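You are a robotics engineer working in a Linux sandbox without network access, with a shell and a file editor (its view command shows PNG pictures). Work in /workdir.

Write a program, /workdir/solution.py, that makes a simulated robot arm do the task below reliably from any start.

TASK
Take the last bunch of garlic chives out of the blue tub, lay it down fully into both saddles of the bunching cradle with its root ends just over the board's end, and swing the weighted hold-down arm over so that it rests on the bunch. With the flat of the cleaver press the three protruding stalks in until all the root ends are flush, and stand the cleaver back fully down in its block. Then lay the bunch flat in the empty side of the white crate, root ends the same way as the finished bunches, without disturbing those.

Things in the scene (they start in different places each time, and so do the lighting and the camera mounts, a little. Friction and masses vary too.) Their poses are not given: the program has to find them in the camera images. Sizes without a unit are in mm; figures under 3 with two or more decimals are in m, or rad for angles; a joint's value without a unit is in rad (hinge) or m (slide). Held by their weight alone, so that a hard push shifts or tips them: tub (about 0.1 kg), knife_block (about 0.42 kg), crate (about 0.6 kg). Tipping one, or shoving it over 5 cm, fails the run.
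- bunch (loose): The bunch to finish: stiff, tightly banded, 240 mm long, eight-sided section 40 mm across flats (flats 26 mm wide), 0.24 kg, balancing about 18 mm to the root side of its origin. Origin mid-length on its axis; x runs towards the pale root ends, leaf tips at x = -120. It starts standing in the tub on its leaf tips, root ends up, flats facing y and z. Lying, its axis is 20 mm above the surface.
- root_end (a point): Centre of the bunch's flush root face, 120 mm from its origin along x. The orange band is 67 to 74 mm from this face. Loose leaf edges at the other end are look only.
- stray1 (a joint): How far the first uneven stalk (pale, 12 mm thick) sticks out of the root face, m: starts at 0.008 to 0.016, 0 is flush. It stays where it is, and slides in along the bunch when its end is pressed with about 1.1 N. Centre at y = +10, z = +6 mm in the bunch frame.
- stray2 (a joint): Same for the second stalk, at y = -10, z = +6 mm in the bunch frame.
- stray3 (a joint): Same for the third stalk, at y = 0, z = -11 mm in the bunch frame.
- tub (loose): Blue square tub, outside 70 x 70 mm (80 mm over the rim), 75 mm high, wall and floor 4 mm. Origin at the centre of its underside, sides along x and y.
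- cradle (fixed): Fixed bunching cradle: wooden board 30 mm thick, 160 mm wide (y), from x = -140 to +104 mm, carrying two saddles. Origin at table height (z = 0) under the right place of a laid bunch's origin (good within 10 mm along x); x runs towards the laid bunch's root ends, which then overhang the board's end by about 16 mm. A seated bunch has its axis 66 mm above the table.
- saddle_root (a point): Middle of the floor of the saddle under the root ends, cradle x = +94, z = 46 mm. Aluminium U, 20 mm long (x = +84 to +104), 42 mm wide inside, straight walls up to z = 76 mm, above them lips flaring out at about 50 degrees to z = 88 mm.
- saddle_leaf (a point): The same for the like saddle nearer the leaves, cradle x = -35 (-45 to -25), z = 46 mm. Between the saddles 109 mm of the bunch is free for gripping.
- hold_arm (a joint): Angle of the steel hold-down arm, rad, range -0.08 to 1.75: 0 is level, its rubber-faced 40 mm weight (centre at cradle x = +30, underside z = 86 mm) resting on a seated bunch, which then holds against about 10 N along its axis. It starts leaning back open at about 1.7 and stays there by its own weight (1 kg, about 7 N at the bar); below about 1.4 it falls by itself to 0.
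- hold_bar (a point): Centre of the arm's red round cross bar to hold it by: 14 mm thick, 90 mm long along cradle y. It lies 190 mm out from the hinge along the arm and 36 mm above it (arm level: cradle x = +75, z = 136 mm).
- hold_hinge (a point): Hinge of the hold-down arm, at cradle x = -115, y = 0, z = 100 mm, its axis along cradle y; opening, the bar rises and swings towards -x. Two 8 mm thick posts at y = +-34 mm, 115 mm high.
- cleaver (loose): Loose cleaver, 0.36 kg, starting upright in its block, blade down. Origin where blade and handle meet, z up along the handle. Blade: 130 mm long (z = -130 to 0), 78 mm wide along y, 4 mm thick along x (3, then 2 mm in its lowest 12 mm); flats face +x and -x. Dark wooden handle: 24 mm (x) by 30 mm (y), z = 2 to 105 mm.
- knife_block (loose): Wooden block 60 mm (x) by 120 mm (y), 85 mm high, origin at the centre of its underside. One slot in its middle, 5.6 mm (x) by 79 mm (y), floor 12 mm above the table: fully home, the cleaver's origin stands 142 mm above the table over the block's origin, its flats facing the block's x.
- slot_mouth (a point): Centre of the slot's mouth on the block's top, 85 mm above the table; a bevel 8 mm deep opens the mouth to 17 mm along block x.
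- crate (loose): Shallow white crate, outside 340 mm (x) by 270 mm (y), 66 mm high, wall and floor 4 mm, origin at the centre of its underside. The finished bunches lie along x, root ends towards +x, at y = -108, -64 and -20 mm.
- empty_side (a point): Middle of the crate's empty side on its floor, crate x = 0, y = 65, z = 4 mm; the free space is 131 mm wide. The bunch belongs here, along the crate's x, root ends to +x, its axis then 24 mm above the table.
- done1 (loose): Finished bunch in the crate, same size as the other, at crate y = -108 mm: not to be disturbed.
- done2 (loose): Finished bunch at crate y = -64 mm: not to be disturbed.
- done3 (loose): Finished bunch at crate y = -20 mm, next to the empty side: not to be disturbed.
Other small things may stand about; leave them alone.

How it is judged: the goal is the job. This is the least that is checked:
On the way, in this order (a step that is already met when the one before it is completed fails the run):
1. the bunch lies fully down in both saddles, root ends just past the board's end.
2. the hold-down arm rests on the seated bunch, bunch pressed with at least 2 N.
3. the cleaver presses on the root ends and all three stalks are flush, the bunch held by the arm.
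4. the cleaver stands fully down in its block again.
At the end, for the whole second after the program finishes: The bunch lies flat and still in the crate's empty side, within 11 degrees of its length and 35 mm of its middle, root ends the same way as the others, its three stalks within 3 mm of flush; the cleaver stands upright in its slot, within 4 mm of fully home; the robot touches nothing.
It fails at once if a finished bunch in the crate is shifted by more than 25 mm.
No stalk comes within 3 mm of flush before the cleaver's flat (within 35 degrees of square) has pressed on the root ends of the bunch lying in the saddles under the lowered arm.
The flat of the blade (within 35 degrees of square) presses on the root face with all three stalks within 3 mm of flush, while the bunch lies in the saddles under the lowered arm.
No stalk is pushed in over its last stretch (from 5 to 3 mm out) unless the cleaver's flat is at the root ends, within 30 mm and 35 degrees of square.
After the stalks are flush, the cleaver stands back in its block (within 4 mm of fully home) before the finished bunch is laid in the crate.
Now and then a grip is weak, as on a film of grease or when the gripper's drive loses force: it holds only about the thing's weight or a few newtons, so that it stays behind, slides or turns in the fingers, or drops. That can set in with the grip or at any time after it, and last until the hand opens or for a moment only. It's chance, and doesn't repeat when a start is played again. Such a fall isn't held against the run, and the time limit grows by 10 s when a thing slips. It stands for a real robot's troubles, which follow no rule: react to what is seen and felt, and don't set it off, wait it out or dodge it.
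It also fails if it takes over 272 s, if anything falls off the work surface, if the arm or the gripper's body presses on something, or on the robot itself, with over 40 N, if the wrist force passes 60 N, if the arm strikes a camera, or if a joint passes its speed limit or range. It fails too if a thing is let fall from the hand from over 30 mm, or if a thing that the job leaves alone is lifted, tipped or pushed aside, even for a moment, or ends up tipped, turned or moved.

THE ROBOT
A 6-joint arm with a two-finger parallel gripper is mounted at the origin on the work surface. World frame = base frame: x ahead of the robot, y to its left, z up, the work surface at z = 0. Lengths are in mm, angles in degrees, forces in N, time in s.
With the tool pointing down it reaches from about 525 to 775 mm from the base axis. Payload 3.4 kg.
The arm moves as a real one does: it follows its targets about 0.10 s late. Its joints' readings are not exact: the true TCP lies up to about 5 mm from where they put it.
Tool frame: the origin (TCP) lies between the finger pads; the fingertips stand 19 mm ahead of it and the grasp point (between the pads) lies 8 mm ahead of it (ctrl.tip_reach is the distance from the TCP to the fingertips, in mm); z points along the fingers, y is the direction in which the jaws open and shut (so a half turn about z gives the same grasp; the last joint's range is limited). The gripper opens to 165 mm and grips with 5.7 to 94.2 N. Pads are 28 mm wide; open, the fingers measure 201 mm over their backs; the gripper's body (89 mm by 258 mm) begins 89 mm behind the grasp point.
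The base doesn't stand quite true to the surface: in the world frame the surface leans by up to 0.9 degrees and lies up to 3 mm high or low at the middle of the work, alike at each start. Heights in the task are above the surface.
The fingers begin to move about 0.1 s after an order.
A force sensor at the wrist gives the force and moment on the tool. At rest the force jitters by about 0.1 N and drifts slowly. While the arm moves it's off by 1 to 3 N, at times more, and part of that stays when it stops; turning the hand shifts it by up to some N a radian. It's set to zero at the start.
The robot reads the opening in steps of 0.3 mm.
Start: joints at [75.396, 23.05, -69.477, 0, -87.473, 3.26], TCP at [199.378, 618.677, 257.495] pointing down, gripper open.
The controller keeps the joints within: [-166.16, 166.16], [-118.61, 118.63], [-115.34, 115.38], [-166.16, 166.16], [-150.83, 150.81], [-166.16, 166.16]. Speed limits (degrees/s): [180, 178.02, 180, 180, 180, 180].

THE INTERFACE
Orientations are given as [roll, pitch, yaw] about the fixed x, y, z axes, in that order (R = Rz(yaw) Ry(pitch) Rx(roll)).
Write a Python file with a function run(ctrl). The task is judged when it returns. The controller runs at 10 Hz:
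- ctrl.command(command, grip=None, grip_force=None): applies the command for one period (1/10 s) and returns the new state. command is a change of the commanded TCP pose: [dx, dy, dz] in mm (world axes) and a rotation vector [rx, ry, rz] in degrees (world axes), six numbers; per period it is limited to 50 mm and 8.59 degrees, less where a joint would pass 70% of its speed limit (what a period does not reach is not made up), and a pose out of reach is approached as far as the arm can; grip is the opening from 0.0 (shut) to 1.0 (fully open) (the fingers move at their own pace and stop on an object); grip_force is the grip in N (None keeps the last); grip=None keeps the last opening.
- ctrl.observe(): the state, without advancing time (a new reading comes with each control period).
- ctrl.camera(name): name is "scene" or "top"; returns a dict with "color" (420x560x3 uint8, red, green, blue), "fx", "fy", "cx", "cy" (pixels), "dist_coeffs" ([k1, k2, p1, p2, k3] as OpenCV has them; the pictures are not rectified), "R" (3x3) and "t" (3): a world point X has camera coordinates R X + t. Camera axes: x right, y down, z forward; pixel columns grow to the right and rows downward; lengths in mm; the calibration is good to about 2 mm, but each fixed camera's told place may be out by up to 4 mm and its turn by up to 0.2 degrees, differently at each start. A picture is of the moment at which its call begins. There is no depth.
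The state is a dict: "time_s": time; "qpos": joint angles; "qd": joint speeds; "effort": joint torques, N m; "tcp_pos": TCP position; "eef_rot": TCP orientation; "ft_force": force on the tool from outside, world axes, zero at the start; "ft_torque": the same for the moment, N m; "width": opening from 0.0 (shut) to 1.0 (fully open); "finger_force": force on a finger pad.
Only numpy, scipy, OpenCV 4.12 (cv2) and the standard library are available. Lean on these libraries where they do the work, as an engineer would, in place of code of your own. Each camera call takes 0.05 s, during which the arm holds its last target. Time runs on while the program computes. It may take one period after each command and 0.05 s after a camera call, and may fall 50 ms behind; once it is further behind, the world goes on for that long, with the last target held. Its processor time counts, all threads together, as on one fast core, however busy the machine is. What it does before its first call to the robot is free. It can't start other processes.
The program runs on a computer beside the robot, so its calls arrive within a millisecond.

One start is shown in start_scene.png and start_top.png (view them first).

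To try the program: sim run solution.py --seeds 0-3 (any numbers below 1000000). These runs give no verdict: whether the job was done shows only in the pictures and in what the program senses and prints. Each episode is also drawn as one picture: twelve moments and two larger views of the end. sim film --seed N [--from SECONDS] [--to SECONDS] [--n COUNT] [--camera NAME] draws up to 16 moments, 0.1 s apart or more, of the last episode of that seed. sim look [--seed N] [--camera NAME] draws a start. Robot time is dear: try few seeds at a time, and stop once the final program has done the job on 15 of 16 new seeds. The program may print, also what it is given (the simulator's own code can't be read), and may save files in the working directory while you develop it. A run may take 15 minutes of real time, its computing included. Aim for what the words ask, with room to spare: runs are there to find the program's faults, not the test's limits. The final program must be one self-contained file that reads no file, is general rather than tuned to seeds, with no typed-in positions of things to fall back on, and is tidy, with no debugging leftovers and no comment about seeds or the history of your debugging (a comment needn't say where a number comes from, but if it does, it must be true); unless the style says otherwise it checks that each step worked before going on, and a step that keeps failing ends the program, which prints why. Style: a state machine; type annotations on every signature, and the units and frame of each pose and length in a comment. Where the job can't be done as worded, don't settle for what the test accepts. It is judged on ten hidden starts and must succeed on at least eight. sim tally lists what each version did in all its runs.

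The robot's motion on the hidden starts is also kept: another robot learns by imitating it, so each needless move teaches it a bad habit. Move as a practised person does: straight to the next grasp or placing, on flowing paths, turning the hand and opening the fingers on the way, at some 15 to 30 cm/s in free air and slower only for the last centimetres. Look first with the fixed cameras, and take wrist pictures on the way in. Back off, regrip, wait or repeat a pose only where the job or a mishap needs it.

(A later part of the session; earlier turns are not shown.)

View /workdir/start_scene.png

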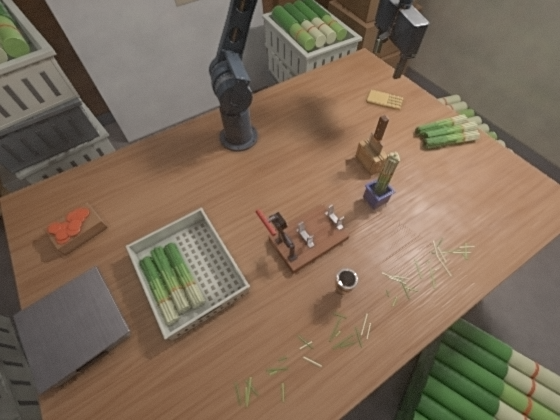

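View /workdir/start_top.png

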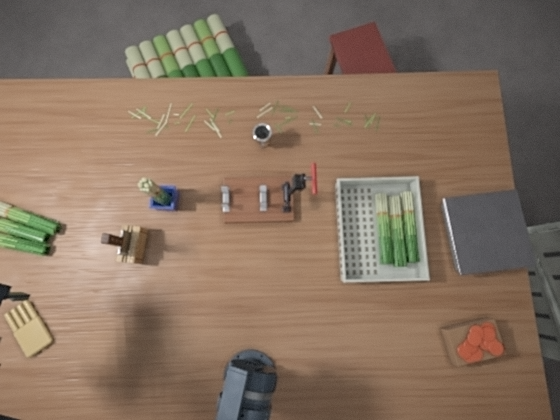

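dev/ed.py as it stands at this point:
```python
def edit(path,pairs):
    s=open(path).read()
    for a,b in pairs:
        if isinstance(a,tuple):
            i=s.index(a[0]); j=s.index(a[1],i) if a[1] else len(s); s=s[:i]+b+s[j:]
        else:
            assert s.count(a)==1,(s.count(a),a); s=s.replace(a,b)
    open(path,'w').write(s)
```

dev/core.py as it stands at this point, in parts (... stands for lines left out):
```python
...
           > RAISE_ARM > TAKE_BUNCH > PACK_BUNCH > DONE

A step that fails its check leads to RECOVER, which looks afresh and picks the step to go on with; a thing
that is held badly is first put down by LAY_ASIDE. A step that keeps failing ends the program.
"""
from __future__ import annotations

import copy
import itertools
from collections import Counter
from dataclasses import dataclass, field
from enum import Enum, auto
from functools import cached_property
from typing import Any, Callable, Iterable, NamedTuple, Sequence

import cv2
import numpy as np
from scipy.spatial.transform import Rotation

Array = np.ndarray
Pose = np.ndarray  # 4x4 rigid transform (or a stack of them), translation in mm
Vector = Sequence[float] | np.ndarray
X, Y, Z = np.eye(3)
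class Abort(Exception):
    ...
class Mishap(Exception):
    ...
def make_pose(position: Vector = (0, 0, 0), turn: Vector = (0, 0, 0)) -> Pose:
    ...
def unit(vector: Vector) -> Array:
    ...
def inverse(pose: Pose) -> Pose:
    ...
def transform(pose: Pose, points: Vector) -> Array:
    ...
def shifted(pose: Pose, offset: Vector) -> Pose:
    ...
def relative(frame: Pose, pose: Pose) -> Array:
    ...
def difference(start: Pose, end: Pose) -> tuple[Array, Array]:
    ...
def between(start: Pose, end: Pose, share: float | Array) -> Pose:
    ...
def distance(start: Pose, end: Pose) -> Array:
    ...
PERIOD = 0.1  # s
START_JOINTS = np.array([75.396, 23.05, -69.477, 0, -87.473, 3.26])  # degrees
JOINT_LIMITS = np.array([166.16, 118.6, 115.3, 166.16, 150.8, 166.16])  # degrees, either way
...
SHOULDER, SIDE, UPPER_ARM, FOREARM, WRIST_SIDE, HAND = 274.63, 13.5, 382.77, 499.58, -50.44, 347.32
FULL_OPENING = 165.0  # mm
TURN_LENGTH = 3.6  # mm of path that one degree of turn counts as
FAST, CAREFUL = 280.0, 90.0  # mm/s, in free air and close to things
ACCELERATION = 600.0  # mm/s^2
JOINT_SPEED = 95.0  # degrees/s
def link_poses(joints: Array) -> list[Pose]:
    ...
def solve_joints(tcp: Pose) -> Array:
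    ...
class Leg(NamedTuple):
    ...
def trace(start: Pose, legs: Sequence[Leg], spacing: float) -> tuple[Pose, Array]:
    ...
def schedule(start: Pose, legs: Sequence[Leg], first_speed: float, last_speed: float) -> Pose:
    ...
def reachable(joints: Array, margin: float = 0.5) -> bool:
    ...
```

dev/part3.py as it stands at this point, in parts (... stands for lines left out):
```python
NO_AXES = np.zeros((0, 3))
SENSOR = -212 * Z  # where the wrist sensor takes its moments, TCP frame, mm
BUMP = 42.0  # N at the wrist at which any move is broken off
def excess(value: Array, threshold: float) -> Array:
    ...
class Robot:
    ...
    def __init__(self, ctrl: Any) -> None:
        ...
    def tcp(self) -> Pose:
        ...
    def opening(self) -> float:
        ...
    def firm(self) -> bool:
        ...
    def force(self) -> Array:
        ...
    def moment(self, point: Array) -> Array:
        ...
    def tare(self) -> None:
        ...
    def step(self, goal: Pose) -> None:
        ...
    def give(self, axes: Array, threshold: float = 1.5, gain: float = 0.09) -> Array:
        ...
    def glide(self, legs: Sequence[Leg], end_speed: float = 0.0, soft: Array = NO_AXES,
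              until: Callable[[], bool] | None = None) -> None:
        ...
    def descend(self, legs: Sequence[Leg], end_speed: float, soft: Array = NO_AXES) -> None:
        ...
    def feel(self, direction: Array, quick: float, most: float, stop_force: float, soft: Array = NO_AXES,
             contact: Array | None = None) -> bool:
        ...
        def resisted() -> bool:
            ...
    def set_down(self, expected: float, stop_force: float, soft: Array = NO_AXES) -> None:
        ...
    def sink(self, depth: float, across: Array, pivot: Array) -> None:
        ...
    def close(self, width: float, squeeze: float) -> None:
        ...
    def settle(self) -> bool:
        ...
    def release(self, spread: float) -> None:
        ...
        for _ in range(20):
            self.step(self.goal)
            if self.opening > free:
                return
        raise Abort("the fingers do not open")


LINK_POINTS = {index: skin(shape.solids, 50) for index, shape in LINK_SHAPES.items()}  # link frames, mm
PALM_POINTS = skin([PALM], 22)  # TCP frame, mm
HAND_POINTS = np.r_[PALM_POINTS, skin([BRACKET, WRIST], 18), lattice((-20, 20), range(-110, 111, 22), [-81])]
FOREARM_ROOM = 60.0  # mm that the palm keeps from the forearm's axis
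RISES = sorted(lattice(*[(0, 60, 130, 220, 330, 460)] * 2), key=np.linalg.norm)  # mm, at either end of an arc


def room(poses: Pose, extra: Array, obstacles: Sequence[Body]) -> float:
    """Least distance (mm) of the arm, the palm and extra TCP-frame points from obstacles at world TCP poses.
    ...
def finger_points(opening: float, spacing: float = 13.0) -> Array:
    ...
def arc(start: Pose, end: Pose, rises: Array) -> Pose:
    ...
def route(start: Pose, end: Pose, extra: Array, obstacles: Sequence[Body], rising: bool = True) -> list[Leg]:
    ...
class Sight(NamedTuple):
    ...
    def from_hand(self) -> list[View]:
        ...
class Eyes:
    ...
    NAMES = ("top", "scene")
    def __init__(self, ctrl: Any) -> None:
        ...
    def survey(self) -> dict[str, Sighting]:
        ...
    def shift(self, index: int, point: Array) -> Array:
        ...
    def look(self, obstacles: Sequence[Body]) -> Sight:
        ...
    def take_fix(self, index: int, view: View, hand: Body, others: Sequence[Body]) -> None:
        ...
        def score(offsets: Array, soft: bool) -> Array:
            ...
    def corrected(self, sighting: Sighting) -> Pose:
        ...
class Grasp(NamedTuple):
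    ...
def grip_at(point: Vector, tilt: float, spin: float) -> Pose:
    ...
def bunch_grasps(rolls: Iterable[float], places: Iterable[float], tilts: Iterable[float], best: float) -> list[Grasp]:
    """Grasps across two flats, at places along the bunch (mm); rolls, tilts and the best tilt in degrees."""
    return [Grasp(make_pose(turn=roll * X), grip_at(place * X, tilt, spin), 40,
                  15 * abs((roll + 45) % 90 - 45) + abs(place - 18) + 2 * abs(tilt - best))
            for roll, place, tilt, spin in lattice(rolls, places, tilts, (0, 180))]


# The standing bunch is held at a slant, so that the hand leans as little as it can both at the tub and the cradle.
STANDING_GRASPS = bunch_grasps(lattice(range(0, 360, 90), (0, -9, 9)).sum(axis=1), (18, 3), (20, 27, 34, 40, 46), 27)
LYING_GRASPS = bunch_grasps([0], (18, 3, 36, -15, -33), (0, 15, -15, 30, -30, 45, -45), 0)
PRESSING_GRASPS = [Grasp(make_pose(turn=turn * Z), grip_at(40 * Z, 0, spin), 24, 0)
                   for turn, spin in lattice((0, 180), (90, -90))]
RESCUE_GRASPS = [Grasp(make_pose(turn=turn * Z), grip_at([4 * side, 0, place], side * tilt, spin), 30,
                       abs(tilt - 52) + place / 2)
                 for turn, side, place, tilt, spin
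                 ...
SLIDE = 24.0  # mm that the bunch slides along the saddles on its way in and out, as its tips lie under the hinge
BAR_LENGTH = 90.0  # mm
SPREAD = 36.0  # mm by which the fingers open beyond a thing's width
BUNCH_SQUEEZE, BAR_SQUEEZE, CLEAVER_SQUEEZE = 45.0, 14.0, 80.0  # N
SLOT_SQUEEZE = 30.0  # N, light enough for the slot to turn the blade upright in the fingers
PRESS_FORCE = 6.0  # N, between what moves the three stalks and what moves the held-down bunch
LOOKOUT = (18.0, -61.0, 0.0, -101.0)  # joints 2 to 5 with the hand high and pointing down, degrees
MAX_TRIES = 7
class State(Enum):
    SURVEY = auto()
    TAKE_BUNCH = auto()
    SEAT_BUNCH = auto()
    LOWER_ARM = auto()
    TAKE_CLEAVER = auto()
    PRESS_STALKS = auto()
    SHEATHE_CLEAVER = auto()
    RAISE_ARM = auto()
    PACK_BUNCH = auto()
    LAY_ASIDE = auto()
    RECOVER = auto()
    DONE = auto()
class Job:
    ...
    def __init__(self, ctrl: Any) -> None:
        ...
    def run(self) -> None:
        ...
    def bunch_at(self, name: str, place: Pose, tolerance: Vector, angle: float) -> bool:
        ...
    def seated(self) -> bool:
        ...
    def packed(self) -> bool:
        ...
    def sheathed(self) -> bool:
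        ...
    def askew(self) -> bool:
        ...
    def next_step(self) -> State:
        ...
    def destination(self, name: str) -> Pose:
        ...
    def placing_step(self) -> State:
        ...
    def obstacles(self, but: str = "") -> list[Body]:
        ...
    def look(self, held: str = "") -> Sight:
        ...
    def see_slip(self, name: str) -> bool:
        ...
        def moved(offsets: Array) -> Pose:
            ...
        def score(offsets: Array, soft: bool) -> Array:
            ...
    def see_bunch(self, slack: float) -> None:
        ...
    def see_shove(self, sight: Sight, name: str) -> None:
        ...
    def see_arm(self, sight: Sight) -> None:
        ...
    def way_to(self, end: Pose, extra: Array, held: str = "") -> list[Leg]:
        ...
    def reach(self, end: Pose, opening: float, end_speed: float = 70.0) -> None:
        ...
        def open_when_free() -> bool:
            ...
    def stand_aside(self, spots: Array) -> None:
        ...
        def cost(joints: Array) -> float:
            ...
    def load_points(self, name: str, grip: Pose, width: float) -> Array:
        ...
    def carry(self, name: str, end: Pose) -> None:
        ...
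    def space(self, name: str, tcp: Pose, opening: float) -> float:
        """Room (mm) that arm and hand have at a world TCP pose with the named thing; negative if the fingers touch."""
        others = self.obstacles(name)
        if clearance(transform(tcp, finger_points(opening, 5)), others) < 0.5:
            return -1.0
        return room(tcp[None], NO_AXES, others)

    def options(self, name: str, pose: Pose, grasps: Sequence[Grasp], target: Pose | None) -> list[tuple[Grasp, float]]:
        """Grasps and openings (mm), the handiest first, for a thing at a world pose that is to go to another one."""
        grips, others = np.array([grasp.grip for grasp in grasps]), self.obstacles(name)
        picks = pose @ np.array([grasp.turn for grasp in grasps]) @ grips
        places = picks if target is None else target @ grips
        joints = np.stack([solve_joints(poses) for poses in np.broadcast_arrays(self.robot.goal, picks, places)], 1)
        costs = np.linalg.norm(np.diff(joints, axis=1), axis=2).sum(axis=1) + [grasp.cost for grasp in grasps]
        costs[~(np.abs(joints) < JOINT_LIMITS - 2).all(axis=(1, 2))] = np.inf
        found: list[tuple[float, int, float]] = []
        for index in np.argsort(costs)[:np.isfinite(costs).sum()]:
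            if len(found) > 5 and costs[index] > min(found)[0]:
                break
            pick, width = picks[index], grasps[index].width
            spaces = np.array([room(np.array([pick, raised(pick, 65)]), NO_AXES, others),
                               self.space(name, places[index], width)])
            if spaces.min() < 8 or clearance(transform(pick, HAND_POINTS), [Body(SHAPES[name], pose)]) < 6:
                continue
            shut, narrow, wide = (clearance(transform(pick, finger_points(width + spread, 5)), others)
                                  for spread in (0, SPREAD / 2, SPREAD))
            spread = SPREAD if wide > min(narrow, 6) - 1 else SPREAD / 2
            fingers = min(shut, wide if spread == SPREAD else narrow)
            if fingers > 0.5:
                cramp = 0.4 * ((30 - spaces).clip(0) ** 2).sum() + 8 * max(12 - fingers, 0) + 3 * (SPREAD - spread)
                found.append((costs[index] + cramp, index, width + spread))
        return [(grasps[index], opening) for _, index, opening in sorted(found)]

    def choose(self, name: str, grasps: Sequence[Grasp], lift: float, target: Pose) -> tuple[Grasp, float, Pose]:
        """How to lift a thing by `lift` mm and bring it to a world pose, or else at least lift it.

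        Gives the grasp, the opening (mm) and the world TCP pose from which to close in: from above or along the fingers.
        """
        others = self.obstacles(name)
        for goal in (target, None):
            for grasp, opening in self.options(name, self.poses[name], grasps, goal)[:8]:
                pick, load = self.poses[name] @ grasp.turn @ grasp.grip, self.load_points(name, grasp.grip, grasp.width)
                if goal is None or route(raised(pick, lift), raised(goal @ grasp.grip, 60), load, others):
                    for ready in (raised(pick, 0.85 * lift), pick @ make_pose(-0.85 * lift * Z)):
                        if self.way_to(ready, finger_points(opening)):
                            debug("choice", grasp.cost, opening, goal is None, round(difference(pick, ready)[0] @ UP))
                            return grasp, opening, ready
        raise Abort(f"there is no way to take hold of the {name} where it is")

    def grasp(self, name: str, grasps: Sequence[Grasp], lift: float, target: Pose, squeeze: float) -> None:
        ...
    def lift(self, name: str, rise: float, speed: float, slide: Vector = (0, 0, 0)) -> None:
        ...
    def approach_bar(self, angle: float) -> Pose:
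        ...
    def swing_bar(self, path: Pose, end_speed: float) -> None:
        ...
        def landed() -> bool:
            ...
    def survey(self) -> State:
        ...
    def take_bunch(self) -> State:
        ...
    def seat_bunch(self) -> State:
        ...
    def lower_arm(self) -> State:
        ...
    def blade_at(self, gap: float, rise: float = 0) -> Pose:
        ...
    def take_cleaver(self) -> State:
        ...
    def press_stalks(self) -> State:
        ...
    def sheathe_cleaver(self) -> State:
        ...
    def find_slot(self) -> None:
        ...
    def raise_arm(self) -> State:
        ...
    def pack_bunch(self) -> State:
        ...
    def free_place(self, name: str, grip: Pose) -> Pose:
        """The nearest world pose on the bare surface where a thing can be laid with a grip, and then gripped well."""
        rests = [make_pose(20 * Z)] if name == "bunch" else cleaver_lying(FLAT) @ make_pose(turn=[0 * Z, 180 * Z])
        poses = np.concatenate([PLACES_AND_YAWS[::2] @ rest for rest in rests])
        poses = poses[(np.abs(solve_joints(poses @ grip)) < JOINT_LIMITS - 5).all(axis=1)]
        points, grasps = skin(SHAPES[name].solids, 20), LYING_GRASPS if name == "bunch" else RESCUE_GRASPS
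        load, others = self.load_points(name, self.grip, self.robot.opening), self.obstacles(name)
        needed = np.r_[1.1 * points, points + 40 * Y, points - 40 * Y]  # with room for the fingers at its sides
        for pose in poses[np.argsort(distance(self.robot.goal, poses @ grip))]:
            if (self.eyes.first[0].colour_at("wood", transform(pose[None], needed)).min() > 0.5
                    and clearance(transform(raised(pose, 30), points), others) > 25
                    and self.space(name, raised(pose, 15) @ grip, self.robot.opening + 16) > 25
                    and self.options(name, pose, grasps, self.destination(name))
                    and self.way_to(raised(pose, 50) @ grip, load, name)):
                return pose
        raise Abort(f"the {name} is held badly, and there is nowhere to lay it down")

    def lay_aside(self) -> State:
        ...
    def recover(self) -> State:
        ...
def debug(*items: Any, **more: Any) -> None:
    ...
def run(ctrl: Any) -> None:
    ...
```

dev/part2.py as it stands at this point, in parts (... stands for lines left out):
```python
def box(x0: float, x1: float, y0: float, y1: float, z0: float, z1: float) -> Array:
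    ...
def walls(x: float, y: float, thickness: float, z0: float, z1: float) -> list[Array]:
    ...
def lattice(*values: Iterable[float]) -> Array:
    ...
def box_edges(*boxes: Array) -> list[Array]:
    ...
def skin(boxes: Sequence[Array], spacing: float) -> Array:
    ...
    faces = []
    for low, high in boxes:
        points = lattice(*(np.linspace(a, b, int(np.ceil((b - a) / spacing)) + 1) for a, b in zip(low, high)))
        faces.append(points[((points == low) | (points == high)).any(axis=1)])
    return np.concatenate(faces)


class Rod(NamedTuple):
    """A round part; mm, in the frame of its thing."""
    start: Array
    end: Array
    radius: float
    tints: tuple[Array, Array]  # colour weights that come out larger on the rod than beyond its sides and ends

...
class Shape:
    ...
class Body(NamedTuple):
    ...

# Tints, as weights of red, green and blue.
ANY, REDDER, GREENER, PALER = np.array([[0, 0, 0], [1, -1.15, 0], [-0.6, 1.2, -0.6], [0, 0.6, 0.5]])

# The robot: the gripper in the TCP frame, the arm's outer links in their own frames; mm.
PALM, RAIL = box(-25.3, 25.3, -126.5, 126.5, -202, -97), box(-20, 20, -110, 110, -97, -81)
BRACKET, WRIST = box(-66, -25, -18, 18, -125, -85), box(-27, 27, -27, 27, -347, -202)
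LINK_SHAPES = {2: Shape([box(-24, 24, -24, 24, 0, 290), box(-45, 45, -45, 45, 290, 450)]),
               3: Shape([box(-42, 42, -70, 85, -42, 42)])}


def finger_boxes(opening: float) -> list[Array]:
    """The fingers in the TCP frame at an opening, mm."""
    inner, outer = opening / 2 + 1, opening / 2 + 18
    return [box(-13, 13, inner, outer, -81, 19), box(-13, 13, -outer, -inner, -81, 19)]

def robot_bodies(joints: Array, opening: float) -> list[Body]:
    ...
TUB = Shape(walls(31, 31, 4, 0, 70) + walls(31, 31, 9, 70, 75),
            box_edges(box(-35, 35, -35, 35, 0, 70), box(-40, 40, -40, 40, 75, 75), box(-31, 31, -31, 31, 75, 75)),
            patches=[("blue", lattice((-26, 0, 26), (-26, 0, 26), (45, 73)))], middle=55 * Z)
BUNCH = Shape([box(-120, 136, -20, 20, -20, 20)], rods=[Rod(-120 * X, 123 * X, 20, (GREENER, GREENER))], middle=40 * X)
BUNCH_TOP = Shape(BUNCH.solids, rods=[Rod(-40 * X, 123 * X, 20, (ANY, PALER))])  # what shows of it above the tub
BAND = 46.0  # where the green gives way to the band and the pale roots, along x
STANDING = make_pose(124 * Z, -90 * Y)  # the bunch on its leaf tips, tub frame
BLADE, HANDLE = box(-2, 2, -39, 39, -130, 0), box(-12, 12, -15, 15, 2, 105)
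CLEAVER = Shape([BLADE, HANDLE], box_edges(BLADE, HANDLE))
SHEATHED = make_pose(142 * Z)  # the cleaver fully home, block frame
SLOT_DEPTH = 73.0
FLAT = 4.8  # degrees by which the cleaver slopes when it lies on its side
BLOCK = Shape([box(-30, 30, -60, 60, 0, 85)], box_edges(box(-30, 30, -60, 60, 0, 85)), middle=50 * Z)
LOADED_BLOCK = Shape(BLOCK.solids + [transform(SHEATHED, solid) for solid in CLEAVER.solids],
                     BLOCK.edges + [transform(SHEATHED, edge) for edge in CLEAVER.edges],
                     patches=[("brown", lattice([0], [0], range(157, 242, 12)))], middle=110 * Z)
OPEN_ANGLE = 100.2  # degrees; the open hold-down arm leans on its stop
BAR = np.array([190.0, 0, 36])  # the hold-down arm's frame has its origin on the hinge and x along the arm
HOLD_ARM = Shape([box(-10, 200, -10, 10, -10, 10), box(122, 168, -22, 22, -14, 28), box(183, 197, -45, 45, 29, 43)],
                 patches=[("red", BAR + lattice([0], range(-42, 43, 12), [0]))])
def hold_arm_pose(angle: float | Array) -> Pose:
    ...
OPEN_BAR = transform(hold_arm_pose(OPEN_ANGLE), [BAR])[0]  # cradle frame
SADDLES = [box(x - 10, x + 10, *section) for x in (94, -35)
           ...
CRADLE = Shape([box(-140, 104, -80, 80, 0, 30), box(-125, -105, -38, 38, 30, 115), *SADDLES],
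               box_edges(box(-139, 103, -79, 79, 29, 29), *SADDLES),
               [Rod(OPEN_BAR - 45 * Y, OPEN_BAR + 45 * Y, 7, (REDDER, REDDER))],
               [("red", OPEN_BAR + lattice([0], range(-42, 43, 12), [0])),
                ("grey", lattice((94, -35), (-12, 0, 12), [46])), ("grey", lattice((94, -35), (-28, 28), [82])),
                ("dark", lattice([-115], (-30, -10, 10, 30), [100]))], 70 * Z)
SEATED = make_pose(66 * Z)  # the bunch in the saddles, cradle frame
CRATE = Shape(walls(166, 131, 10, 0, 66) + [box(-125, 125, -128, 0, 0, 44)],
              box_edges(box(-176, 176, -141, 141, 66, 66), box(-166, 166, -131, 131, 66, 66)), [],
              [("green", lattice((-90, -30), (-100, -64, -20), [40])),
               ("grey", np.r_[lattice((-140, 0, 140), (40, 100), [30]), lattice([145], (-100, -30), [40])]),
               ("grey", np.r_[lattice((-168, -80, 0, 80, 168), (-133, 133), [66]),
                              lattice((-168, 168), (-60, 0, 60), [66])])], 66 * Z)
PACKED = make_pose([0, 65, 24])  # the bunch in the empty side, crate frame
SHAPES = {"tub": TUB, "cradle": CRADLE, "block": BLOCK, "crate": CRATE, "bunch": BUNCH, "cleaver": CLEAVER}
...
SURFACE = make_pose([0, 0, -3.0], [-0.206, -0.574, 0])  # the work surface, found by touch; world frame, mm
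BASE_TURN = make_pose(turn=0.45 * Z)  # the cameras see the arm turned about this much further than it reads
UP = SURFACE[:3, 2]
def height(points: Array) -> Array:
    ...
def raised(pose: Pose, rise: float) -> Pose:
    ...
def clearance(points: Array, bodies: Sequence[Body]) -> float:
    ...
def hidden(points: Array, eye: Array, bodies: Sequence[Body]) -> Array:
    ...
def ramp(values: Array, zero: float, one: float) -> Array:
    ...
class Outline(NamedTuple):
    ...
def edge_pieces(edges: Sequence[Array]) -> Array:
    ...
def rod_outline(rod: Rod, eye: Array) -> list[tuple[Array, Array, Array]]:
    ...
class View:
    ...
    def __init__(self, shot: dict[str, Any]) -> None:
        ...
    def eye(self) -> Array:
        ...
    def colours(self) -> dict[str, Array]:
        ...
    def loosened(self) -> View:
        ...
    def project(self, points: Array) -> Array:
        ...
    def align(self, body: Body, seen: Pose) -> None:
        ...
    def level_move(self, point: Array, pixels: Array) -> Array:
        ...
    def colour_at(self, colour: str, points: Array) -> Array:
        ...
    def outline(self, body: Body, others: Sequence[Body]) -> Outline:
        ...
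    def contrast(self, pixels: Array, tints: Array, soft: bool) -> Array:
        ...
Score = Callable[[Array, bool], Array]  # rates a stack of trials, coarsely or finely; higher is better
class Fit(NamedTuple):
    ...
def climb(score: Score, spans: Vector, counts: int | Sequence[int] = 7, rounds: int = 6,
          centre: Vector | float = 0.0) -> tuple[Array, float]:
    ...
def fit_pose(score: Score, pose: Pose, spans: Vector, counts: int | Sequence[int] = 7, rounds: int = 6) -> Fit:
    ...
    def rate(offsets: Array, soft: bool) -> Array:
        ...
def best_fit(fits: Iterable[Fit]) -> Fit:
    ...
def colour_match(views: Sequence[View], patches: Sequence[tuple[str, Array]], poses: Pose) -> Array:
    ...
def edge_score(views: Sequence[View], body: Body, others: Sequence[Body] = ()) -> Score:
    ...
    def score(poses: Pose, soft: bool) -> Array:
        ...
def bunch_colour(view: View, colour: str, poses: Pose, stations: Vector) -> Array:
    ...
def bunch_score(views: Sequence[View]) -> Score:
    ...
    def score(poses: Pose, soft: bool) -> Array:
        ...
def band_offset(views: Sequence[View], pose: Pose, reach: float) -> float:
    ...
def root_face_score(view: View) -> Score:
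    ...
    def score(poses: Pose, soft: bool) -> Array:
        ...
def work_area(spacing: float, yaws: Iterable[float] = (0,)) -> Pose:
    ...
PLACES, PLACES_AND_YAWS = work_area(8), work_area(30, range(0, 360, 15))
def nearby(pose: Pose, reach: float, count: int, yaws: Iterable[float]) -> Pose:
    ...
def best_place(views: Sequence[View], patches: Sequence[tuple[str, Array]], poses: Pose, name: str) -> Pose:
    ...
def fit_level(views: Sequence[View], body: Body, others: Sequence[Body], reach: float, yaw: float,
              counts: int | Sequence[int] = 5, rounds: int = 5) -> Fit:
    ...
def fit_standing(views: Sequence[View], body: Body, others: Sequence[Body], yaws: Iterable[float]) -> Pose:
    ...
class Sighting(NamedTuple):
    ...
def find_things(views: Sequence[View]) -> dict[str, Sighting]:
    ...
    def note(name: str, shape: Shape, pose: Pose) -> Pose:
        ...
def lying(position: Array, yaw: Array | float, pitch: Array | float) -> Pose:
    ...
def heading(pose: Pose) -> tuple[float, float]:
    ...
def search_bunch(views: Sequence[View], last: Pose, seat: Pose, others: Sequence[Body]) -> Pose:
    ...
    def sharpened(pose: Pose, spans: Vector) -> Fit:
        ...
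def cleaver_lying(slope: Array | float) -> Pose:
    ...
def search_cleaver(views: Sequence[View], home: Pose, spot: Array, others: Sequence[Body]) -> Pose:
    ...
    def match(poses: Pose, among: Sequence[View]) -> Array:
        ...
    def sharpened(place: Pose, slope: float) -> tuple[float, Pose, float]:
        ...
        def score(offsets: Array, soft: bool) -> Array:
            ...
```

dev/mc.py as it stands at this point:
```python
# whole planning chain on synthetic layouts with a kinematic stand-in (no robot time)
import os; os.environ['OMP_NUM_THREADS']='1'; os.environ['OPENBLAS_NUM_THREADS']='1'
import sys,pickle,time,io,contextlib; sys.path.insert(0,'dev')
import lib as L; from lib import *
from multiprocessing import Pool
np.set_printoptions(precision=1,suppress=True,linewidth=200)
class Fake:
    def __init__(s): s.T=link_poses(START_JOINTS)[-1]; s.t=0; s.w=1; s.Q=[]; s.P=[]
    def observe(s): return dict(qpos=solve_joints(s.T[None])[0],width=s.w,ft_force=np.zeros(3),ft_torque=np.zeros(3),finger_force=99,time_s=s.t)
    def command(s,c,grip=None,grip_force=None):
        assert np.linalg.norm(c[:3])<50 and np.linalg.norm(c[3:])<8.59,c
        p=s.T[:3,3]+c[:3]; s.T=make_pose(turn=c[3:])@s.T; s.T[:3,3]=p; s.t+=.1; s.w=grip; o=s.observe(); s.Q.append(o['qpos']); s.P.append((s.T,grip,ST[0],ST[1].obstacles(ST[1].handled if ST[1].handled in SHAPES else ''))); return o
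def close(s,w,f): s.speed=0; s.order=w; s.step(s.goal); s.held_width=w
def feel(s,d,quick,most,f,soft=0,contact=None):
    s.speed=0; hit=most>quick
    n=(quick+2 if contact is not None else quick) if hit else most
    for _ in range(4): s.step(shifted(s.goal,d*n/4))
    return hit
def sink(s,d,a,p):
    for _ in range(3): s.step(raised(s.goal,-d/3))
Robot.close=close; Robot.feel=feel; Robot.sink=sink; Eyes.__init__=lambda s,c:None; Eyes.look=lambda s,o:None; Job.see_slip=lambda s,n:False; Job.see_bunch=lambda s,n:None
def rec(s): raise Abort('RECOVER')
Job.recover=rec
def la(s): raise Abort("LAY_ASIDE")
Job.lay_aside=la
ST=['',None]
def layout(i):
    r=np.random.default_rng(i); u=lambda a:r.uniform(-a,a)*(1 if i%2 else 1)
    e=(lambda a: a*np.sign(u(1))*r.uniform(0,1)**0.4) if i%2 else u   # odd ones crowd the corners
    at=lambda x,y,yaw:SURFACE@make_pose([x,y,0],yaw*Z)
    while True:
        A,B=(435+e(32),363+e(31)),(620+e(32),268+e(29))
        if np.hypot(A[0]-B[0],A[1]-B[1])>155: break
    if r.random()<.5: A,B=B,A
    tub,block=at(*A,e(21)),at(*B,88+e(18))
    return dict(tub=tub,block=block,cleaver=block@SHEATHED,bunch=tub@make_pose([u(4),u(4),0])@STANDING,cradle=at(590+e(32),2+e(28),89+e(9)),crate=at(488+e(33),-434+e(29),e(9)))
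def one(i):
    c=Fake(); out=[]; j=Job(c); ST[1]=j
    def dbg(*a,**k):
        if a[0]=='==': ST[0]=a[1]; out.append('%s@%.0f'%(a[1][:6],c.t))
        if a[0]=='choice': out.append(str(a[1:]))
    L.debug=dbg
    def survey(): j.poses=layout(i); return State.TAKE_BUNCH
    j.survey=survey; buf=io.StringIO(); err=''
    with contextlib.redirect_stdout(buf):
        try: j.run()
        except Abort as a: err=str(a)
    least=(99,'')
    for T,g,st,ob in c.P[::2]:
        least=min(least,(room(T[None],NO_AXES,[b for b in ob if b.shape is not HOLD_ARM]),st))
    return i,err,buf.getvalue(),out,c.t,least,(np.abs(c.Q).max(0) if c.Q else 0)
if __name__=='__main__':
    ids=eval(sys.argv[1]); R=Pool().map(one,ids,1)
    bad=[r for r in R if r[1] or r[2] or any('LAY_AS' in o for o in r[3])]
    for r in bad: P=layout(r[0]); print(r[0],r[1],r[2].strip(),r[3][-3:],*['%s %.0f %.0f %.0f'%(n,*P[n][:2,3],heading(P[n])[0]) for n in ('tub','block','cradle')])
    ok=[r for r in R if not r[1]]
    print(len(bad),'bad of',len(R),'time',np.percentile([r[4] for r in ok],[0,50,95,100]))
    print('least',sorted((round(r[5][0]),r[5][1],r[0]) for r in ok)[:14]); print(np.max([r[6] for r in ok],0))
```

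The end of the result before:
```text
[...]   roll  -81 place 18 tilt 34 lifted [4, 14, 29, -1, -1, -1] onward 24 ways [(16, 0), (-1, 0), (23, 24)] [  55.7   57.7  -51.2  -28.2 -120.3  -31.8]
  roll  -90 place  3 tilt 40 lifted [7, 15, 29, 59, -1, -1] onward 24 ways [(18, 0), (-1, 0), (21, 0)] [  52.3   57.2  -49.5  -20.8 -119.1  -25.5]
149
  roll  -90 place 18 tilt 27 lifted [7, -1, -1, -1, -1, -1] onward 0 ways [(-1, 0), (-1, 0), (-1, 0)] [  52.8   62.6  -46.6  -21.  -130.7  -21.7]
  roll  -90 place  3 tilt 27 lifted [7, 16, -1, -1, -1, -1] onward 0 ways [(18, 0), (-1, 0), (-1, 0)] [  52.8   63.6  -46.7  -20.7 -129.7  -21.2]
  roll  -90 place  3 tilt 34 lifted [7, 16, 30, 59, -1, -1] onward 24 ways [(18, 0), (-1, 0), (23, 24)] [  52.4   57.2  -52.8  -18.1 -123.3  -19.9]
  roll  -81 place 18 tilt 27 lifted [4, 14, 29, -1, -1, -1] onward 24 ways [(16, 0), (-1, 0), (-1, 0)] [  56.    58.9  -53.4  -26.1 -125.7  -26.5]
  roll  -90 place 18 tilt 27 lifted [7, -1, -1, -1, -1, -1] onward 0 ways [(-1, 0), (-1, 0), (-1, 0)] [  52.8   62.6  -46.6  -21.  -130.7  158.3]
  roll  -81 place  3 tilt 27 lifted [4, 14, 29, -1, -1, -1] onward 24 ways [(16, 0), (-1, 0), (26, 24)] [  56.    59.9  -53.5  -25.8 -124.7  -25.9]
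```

```bash
cd /workdir && python3 - <<'E'
import sys; sys.path.insert(0,'dev')
from ed import edit
edit('dev/core.py',[("import copy\n","import copy\nimport heapq\n"),("Callable, Iterable, NamedTuple","Callable, Iterable, Iterator, NamedTuple")])
edit('dev/part3.py',[(("    def options(self","        grips, others = np.array"),'''    def options(self, name: str, pose: Pose, grasps: Sequence[Grasp], lift: float,
                target: Pose | None) -> Iterator[tuple[Grasp, float]]:
        """Grasps and openings (mm), the handiest first, to lift a thing by `lift` mm and move it between world poses."""
'''),
("""            if len(found) > 5 and costs[index] > min(found)[0]:
                break
            pick, width = picks[index], grasps[index].width
            spaces = np.array([room(np.array([pick, raised(pick, 65)]), NO_AXES, others),
""","""            while found and found[0][0] < costs[index]:
                _, best, opening = heapq.heappop(found)
                yield grasps[best], opening
            pick, width = picks[index], grasps[index].width
            spaces = np.array([room(np.array([pick, raised(pick, 0.5 * lift), raised(pick, lift)]), NO_AXES, others),
"""),
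("""                found.append((costs[index] + cramp, index, width + spread))
        return [(grasps[index], opening) for _, index, opening in sorted(found)]
""","""                heapq.heappush(found, (costs[index] + cramp, index, width + spread))
        yield from ((grasps[index], opening) for _, index, opening in sorted(found))
"""),
("in self.options(name, self.poses[name], grasps, goal)[:8]:","in itertools.islice(self.options(name, self.poses[name], grasps, lift, goal), 20):"),
("pick @ make_pose(-0.85 * lift * Z)","pick @ make_pose(-55 * Z)"),
("and self.options(name, pose, grasps, self.destination(name))","and any(self.options(name, pose, grasps, 65, self.destination(name)))"),
("(18, 3), (20, 27, 34, 40, 46), 27)","(18, 3), (20, 27, 31, 34, 37, 40, 46), 27)"),
])
E
cat dev/core.py dev/part2.py dev/part3.py > dev/lib.py; time python3 dev/mc.py "range(400)"
```

```text
13 RECOVER PACK_BUNCH: there is no clear way for the bunch ['(np.float64(0.0), 76.0, False, 55)', 'PACK_B@36', 'RECOVE@36'] tub 465 381 13 block 589 271 95 cradle 565 -24 84
1 bad of 400 time [39.7 42.4 44.  45. ]
least [(0, 'SEAT_BUNCH', 348), (5, 'SEAT_BUNCH', 139), (6, 'SEAT_BUNCH', 280), (7, 'SEAT_BUNCH', 38), (7, 'SEAT_BUNCH', 392), (8, 'SEAT_BUNCH', 87), (8, 'SEAT_BUNCH', 242), (8, 'SEAT_BUNCH', 285), (9, 'SEAT_BUNCH', 149), (9, 'SEAT_BUNCH', 160), (9, 'SEAT_BUNCH', 176), (9, 'SEAT_BUNCH', 243), (9, 'SEAT_BUNCH', 283), (9, 'TAKE_BUNCH', 363)]
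[ 79.8  69.8 113.2  77.8 143.8 159.3]

real	2m10.068s
user	8m33.698s
sys	0m0.301s
```

```bash
cd /workdir && cat > dev/t12.py <<'E'
import sys; sys.path.insert(0,'dev')
import mc; from mc import *
keep=[]; F0=mc.Fake
def mk(): keep.append(F0()); return keep[-1]
mc.Fake=mk
for i in eval(sys.argv[1]):
    r=one(i); c=keep[-1]; j=ST[1]; P=layout(i); print(i,r[1],r[3][:4],'block in cradle',relative(P['cradle'],P['block'])[:2],'tub',relative(P['cradle'],P['tub'])[:2])
    for k,(T,g,st,ob) in enumerate(c.P):
        rs=[room(T[None],NO_AXES,[b]) for b in ob]
        if min(rs)<12:
            b=ob[int(np.argmin(rs))]; print('  ',k,st,round(min(rs),1),next((n for n,s in SHAPES.items() if s is b.shape),'arm'),relative(P['cradle'],T),'tilt %.0f'%np.degrees(np.arccos(-T[2,2])))
E
python3 dev/t12.py "[348,139,280,38,392,13]"
```

```text
348  ['SURVEY@0', 'TAKE_B@0', '(np.float64(26.0), 76.0, False, 85)', 'SEAT_B@4'] block in cradle [290.7  34.4] tub [365.6 240.2]
   54 SEAT_BUNCH 7.1 cleaver [236.7 139.4 240.9] tilt 31
   55 SEAT_BUNCH 10.8 cleaver [221.9 128.5 235.9] tilt 30
   56 SEAT_BUNCH 8.0 cleaver [207.  117.5 230.6] tilt 29
   78 SEAT_BUNCH 8.0 cleaver [43.   0.  77.1] tilt 40
   79 SEAT_BUNCH 2.9 cleaver [38.   0.  77.1] tilt 40
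   80 SEAT_BUNCH 0.0 cleaver [33.   0.  77.1] tilt 40
   81 SEAT_BUNCH 0.0 cleaver [28.1  0.  77.1] tilt 40
   82 SEAT_BUNCH 0.0 cleaver [25.1  0.  77.1] tilt 40
   83 SEAT_BUNCH 0.0 cleaver [23.1  0.  77.1] tilt 40
   84 SEAT_BUNCH 0.0 cleaver [23.1  0.  75.9] tilt 40
   85 SEAT_BUNCH 0.0 cleaver [23.1  0.  74.6] tilt 40
   86 SEAT_BUNCH 0.0 cleaver [23.1  0.  73.4] tilt 40
   87 SEAT_BUNCH 0.0 cleaver [23.1  0.  72.1] tilt 40
   88 SEAT_BUNCH 0.0 cleaver [23.1  0.  72.1] tilt 40
   89 LOWER_ARM 0.0 cleaver [23.1  0.  75.2] tilt 40
   90 LOWER_ARM 3.6 cleaver [23.1  0.  83.1] tilt 40
139  ['SURVEY@0', 'TAKE_B@0', '(np.float64(0.0), 76.0, False, 85)', 'SEAT_B@4'] block in cradle [274.6 -54.2] tub [330.2 172. ]
   62 SEAT_BUNCH 5.2 cleaver [134.6  51.9 231. ] tilt 38
   63 SEAT_BUNCH 5.1 cleaver [124.5  46.  226. ] tilt 37
   64 SEAT_BUNCH 10.1 cleaver [114.5  40.1 220.5] tilt 35
280  ['SURVEY@0', 'TAKE_B@0', '(np.float64(20.0), 76.0, False, 33)', 'SEAT_B@4'] block in cradle [289.4 -86.6] tub [387.9  80.9]
   55 SEAT_BUNCH 10.7 cleaver [158.4  26.2 248.4] tilt 42
   56 SEAT_BUNCH 6.4 cleaver [145.6  23.2 241.6] tilt 42
   58 SEAT_BUNCH 11.8 cleaver [120.2  17.3 226.4] tilt 41
38  ['SURVEY@0', 'TAKE_B@0', '(np.float64(26.0), 76.0, False, 85)', 'SEAT_B@4'] block in cradle [297.7  -0.2] tub [338.4 208.3]
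   59 SEAT_BUNCH 9.3 cleaver [151.2  72.7 266.7] tilt 43
   60 SEAT_BUNCH 7.1 cleaver [139.7  64.7 262.2] tilt 42
   92 LOWER_ARM 11.9 bunch [23.1  0.  75.2] tilt 40
392  ['SURVEY@0', 'TAKE_B@0', '(np.float64(29.0), 76.0, False, 31)', 'SEAT_B@4'] block in cradle [222.9 -12.2] tub [312.  223.2]
   56 SEAT_BUNCH 7.2 cleaver [108.6  59.6 252.6] tilt 39
   57 SEAT_BUNCH 7.7 cleaver [ 97.8  51.2 246.9] tilt 38
13 RECOVER ['SURVEY@0', 'TAKE_B@0', '(np.float64(0.0), 76.0, False, 25)', 'SEAT_B@4'] block in cradle [295.3   8.4] tub [391.8 143.2]
```

```bash
cd /workdir && cat > dev/t13.py <<'E'
import sys,glob,pickle; sys.path.insert(0,'dev')
from lib import *
def tube(start,end,radius):
    axis=unit(end-start); a=radius*unit(np.cross(axis,X))
    ring=Rotation.from_rotvec(np.outer(range(0,360,30),axis),degrees=True).apply(a)
    return (np.linspace(start,end,int(np.linalg.norm(end-start)/22)+2)[:,None]+ring).reshape(-1,3)
LP={2:np.r_[tube(0*Z,290*Z,24),tube(290*Z,450*Z,45)],3:tube(-70*Y,85*Y,42)}
log=pickle.load(open(sorted(glob.glob('data/run_77169*'))[-1],'rb'))
cams=[e for e in log if e[0]=='cam']; out=[]
for k in (2,3,6,7,8,9,12,13):
    _,n,st,shot=cams[k]; v=View(shot); links=link_poses(st['qpos']); S=4
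    im=cv2.resize(shot['color'][...,::-1],None,fx=S,fy=S,interpolation=cv2.INTER_CUBIC)
    for i,p in LP.items():
        for q in v.project(transform(links[i],p)): cv2.circle(im,tuple(((q+.5)*S).astype(int).tolist()),1,(0,255,255) if i==2 else (0,0,255),-1)
    for q in v.project(transform(links[-1],skin([WRIST],18))): cv2.circle(im,tuple(((q+.5)*S).astype(int).tolist()),1,(0,255,0),-1)
    c=((v.project(links[3][:3,3])+.5)*S).astype(int)+300; im=cv2.copyMakeBorder(im,300,300,300,300,0)
    out.append(im[c[1]-230:c[1]+230,c[0]-230:c[0]+230])
cv2.imwrite('pics/za.png',np.vstack([np.hstack(out[:4]),np.hstack(out[4:])]))
E
python3 dev/t13.py
```

View /workdir/pics/za.png

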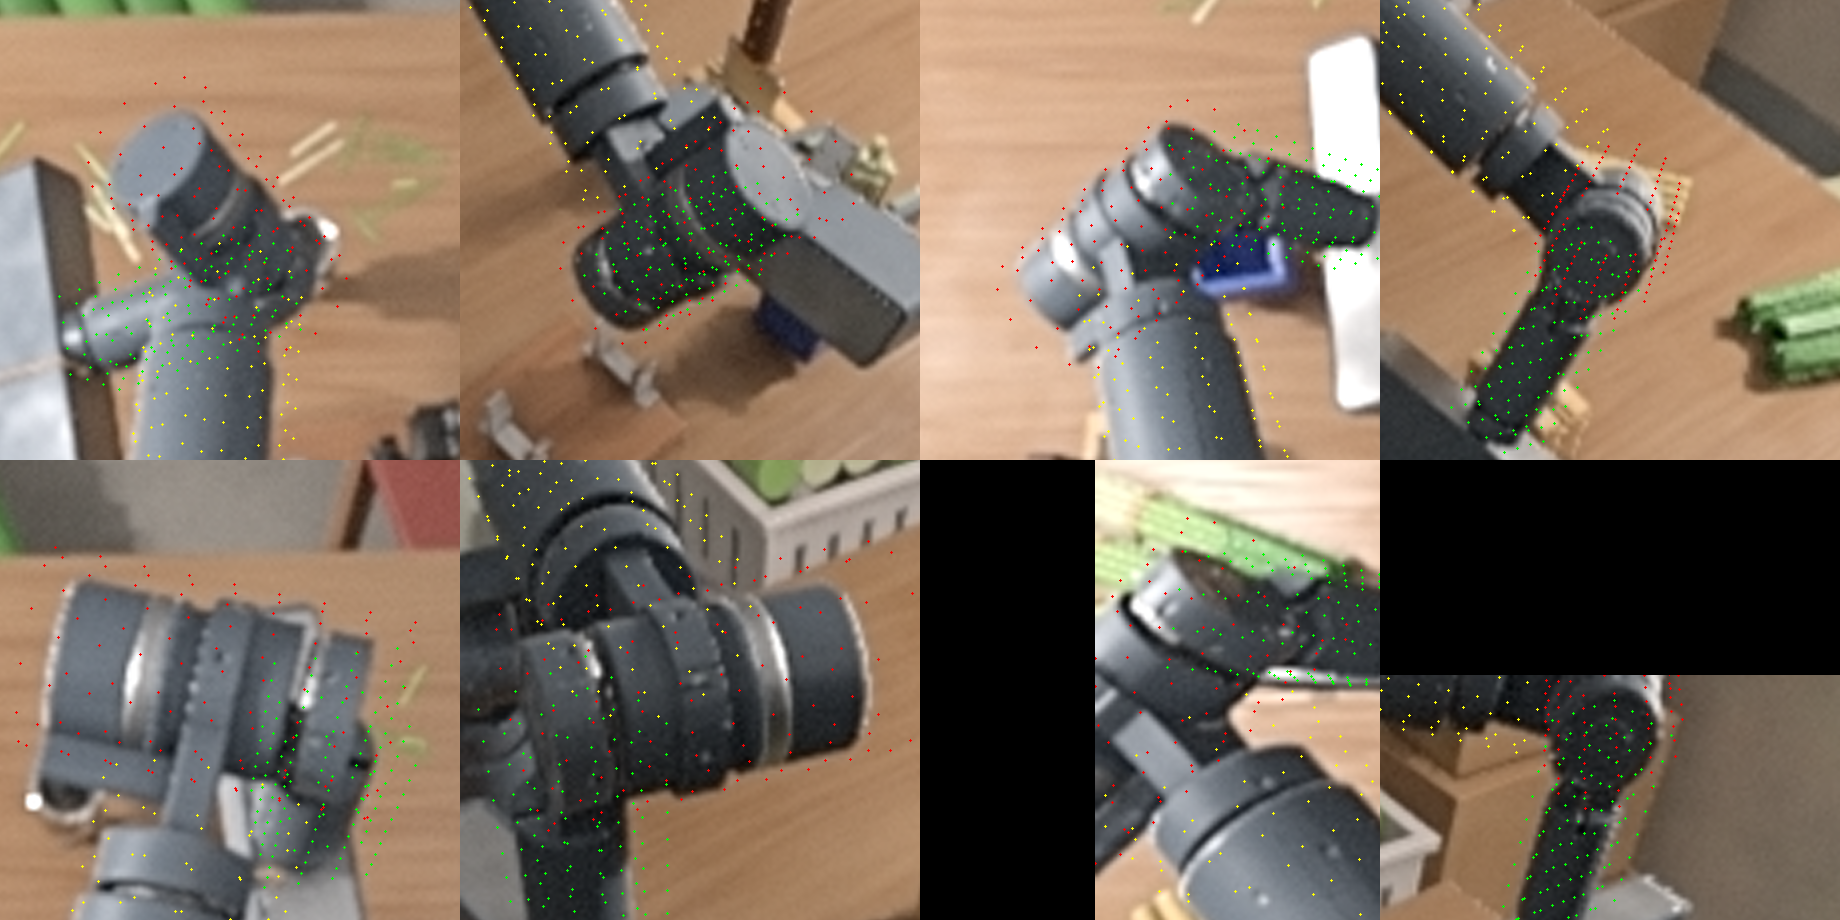

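```bash
cd /workdir && python3 - <<'E'
import sys; sys.path.insert(0,'dev')
from ed import edit
edit('dev/part2.py',[('''class Rod(NamedTuple):''','''def round_skin(solid: Array, axis: Array, spacing: float) -> Array:
    """Points, at most `spacing` mm apart, on the cylinder that fills a box centred on the y or z axis."""
    points, radius = skin([solid], spacing), solid[1, 0]
    outwards = points * (1 - axis)
    return points - outwards * (1 - radius / np.linalg.norm(outwards, axis=1, keepdims=True).clip(radius))


class Rod(NamedTuple):'''),
('''LINK_SHAPES = {2: Shape([box(-24, 24, -24, 24, 0, 290), box(-45, 45, -45, 45, 290, 450)]),
               3: Shape([box(-42, 42, -70, 85, -42, 42)])}
''','''FOREARM_END, WRIST_DRIVE = box(-45, 45, -45, 45, 290, 450), box(-42, 42, -70, 85, -42, 42)
LINK_SHAPES = {2: Shape([box(-24, 24, -24, 24, 0, 290), FOREARM_END]), 3: Shape([WRIST_DRIVE])}
''')])
edit('dev/part3.py',[("LINK_POINTS = {index: skin(shape.solids, 50) for index, shape in LINK_SHAPES.items()}  # link frames, mm",
"LINK_POINTS = {2: round_skin(FOREARM_END, Z, 27), 3: round_skin(WRIST_DRIVE, Y, 21)}  # link frames, mm"),
("HAND_POINTS = np.r_[PALM_POINTS, skin([BRACKET, WRIST], 18), lattice((-20, 20), range(-110, 111, 22), [-81])]",
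"HAND_POINTS = np.r_[PALM_POINTS, skin([BRACKET], 18), round_skin(WRIST, Z, 18),\n                    lattice((-20, 20), range(-110, 111, 22), [-81])]")])
E
cat dev/core.py dev/part2.py dev/part3.py > dev/lib.py; python3 dev/t12.py "[348,139,280,38,392,13]"
cat > dev/t14.py <<'E'
import sys; sys.path.insert(0,'dev')
import mc; from mc import *
R0=L.route
def route(start,end,extra,ob,rising=True):
    r=R0(start,end,extra,ob,rising)
    if not r and ST[0]=='PACK_BUNCH':
        print(room(start[None],extra,ob),room(end[None],extra,ob),solve_joints(np.array([start,end])))
        for rises in RISES[:6]:
            P=arc(start,end,rises+55); print('  ',rises,[int(room(p[None],extra,ob)) for p in P])
    return r
L.route=route
import contextlib; mc.contextlib=type('x',(),{'redirect_stdout':staticmethod(lambda b:contextlib.nullcontext())})
one(13)
E
python3 dev/t14.py
```

```text
348  ['SURVEY@0', 'TAKE_B@0', '(np.float64(20.0), 76.0, False, 85)', 'SEAT_B@4'] block in cradle [290.7  34.4] tub [365.6 240.2]
139  ['SURVEY@0', 'TAKE_B@0', '(np.float64(0.0), 76.0, False, 85)', 'SEAT_B@4'] block in cradle [274.6 -54.2] tub [330.2 172. ]
   62 SEAT_BUNCH 5.2 cleaver [134.6  51.9 231. ] tilt 38
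   63 SEAT_BUNCH 5.1 cleaver [124.5  46.  226. ] tilt 37
   64 SEAT_BUNCH 10.1 cleaver [114.5  40.1 220.5] tilt 35
280  ['SURVEY@0', 'TAKE_B@0', '(np.float64(20.0), 76.0, False, 33)', 'SEAT_B@4'] block in cradle [289.4 -86.6] tub [387.9  80.9]
   55 SEAT_BUNCH 10.7 cleaver [158.4  26.2 248.4] tilt 42
   56 SEAT_BUNCH 6.4 cleaver [145.6  23.2 241.6] tilt 42
   58 SEAT_BUNCH 11.8 cleaver [120.2  17.3 226.4] tilt 41
38  ['SURVEY@0', 'TAKE_B@0', '(np.float64(26.0), 76.0, False, 85)', 'SEAT_B@4'] block in cradle [297.7  -0.2] tub [338.4 208.3]
   59 SEAT_BUNCH 9.3 cleaver [151.2  72.7 266.7] tilt 43
   60 SEAT_BUNCH 7.1 cleaver [139.7  64.7 262.2] tilt 42
   92 LOWER_ARM 11.9 bunch [23.1  0.  75.2] tilt 40
392  ['SURVEY@0', 'TAKE_B@0', '(np.float64(29.0), 76.0, False, 31)', 'SEAT_B@4'] block in cradle [222.9 -12.2] tub [312.  223.2]
   56 SEAT_BUNCH 7.2 cleaver [108.6  59.6 252.6] tilt 39
   57 SEAT_BUNCH 7.7 cleaver [ 97.8  51.2 246.9] tilt 38
13 RECOVER ['SURVEY@0', 'TAKE_B@0', '(np.float64(0.0), 76.0, False, 25)', 'SEAT_B@4'] block in cradle [295.3   8.4] tub [391.8 143.2]
8.999999999999773 1.549764551549572 [[  5.7  13.5 -94.7  -0.3 -71.2 102. ]
 [-29.3  24.5 -84.7   0.1 -70.1 148.4]]
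   [0. 0.] [8, 8, 6, 0, 0, 0, 0, 0, 0, 0, 0, 0, 0, 0, 0, 0, 0, 0, 0, 0, 0, 0, 0, 0, 1]
   [ 0. 60.] [8, 8, 6, 0, 0, 0, 0, 0, 0, 0, 0, 0, 0, 0, 0, 0, 0, 0, 0, 0, 0, 0, 0, 0, 1]
   [60.  0.] [8, 11, 8, 1, 0, 0, 0, 0, 0, 0, 0, 0, 0, 0, 0, 0, 0, 0, 0, 0, 0, 0, 0, 0, 1]
   [60. 60.] [8, 11, 8, 2, 0, 0, 0, 0, 0, 0, 0, 0, 0, 0, 0, 0, 0, 0, 0, 0, 0, 0, 0, 0, 1]
   [  0. 130.] [8, 8, 6, 0, 0, 0, 0, 0, 0, 0, 0, 0, 0, 0, 0, 0, 0, 0, 0, 0, 0, 0, 0, 1, 1]
   [130.   0.] [8, 12, 10, 4, 0, 0, 0, 0, 0, 0, 0, 0, 0, 0, 0, 0, 0, 0, 0, 0, 0, 2, 0, 0, 1]
PACK_BUNCH: there is no clear way for the bunch
```

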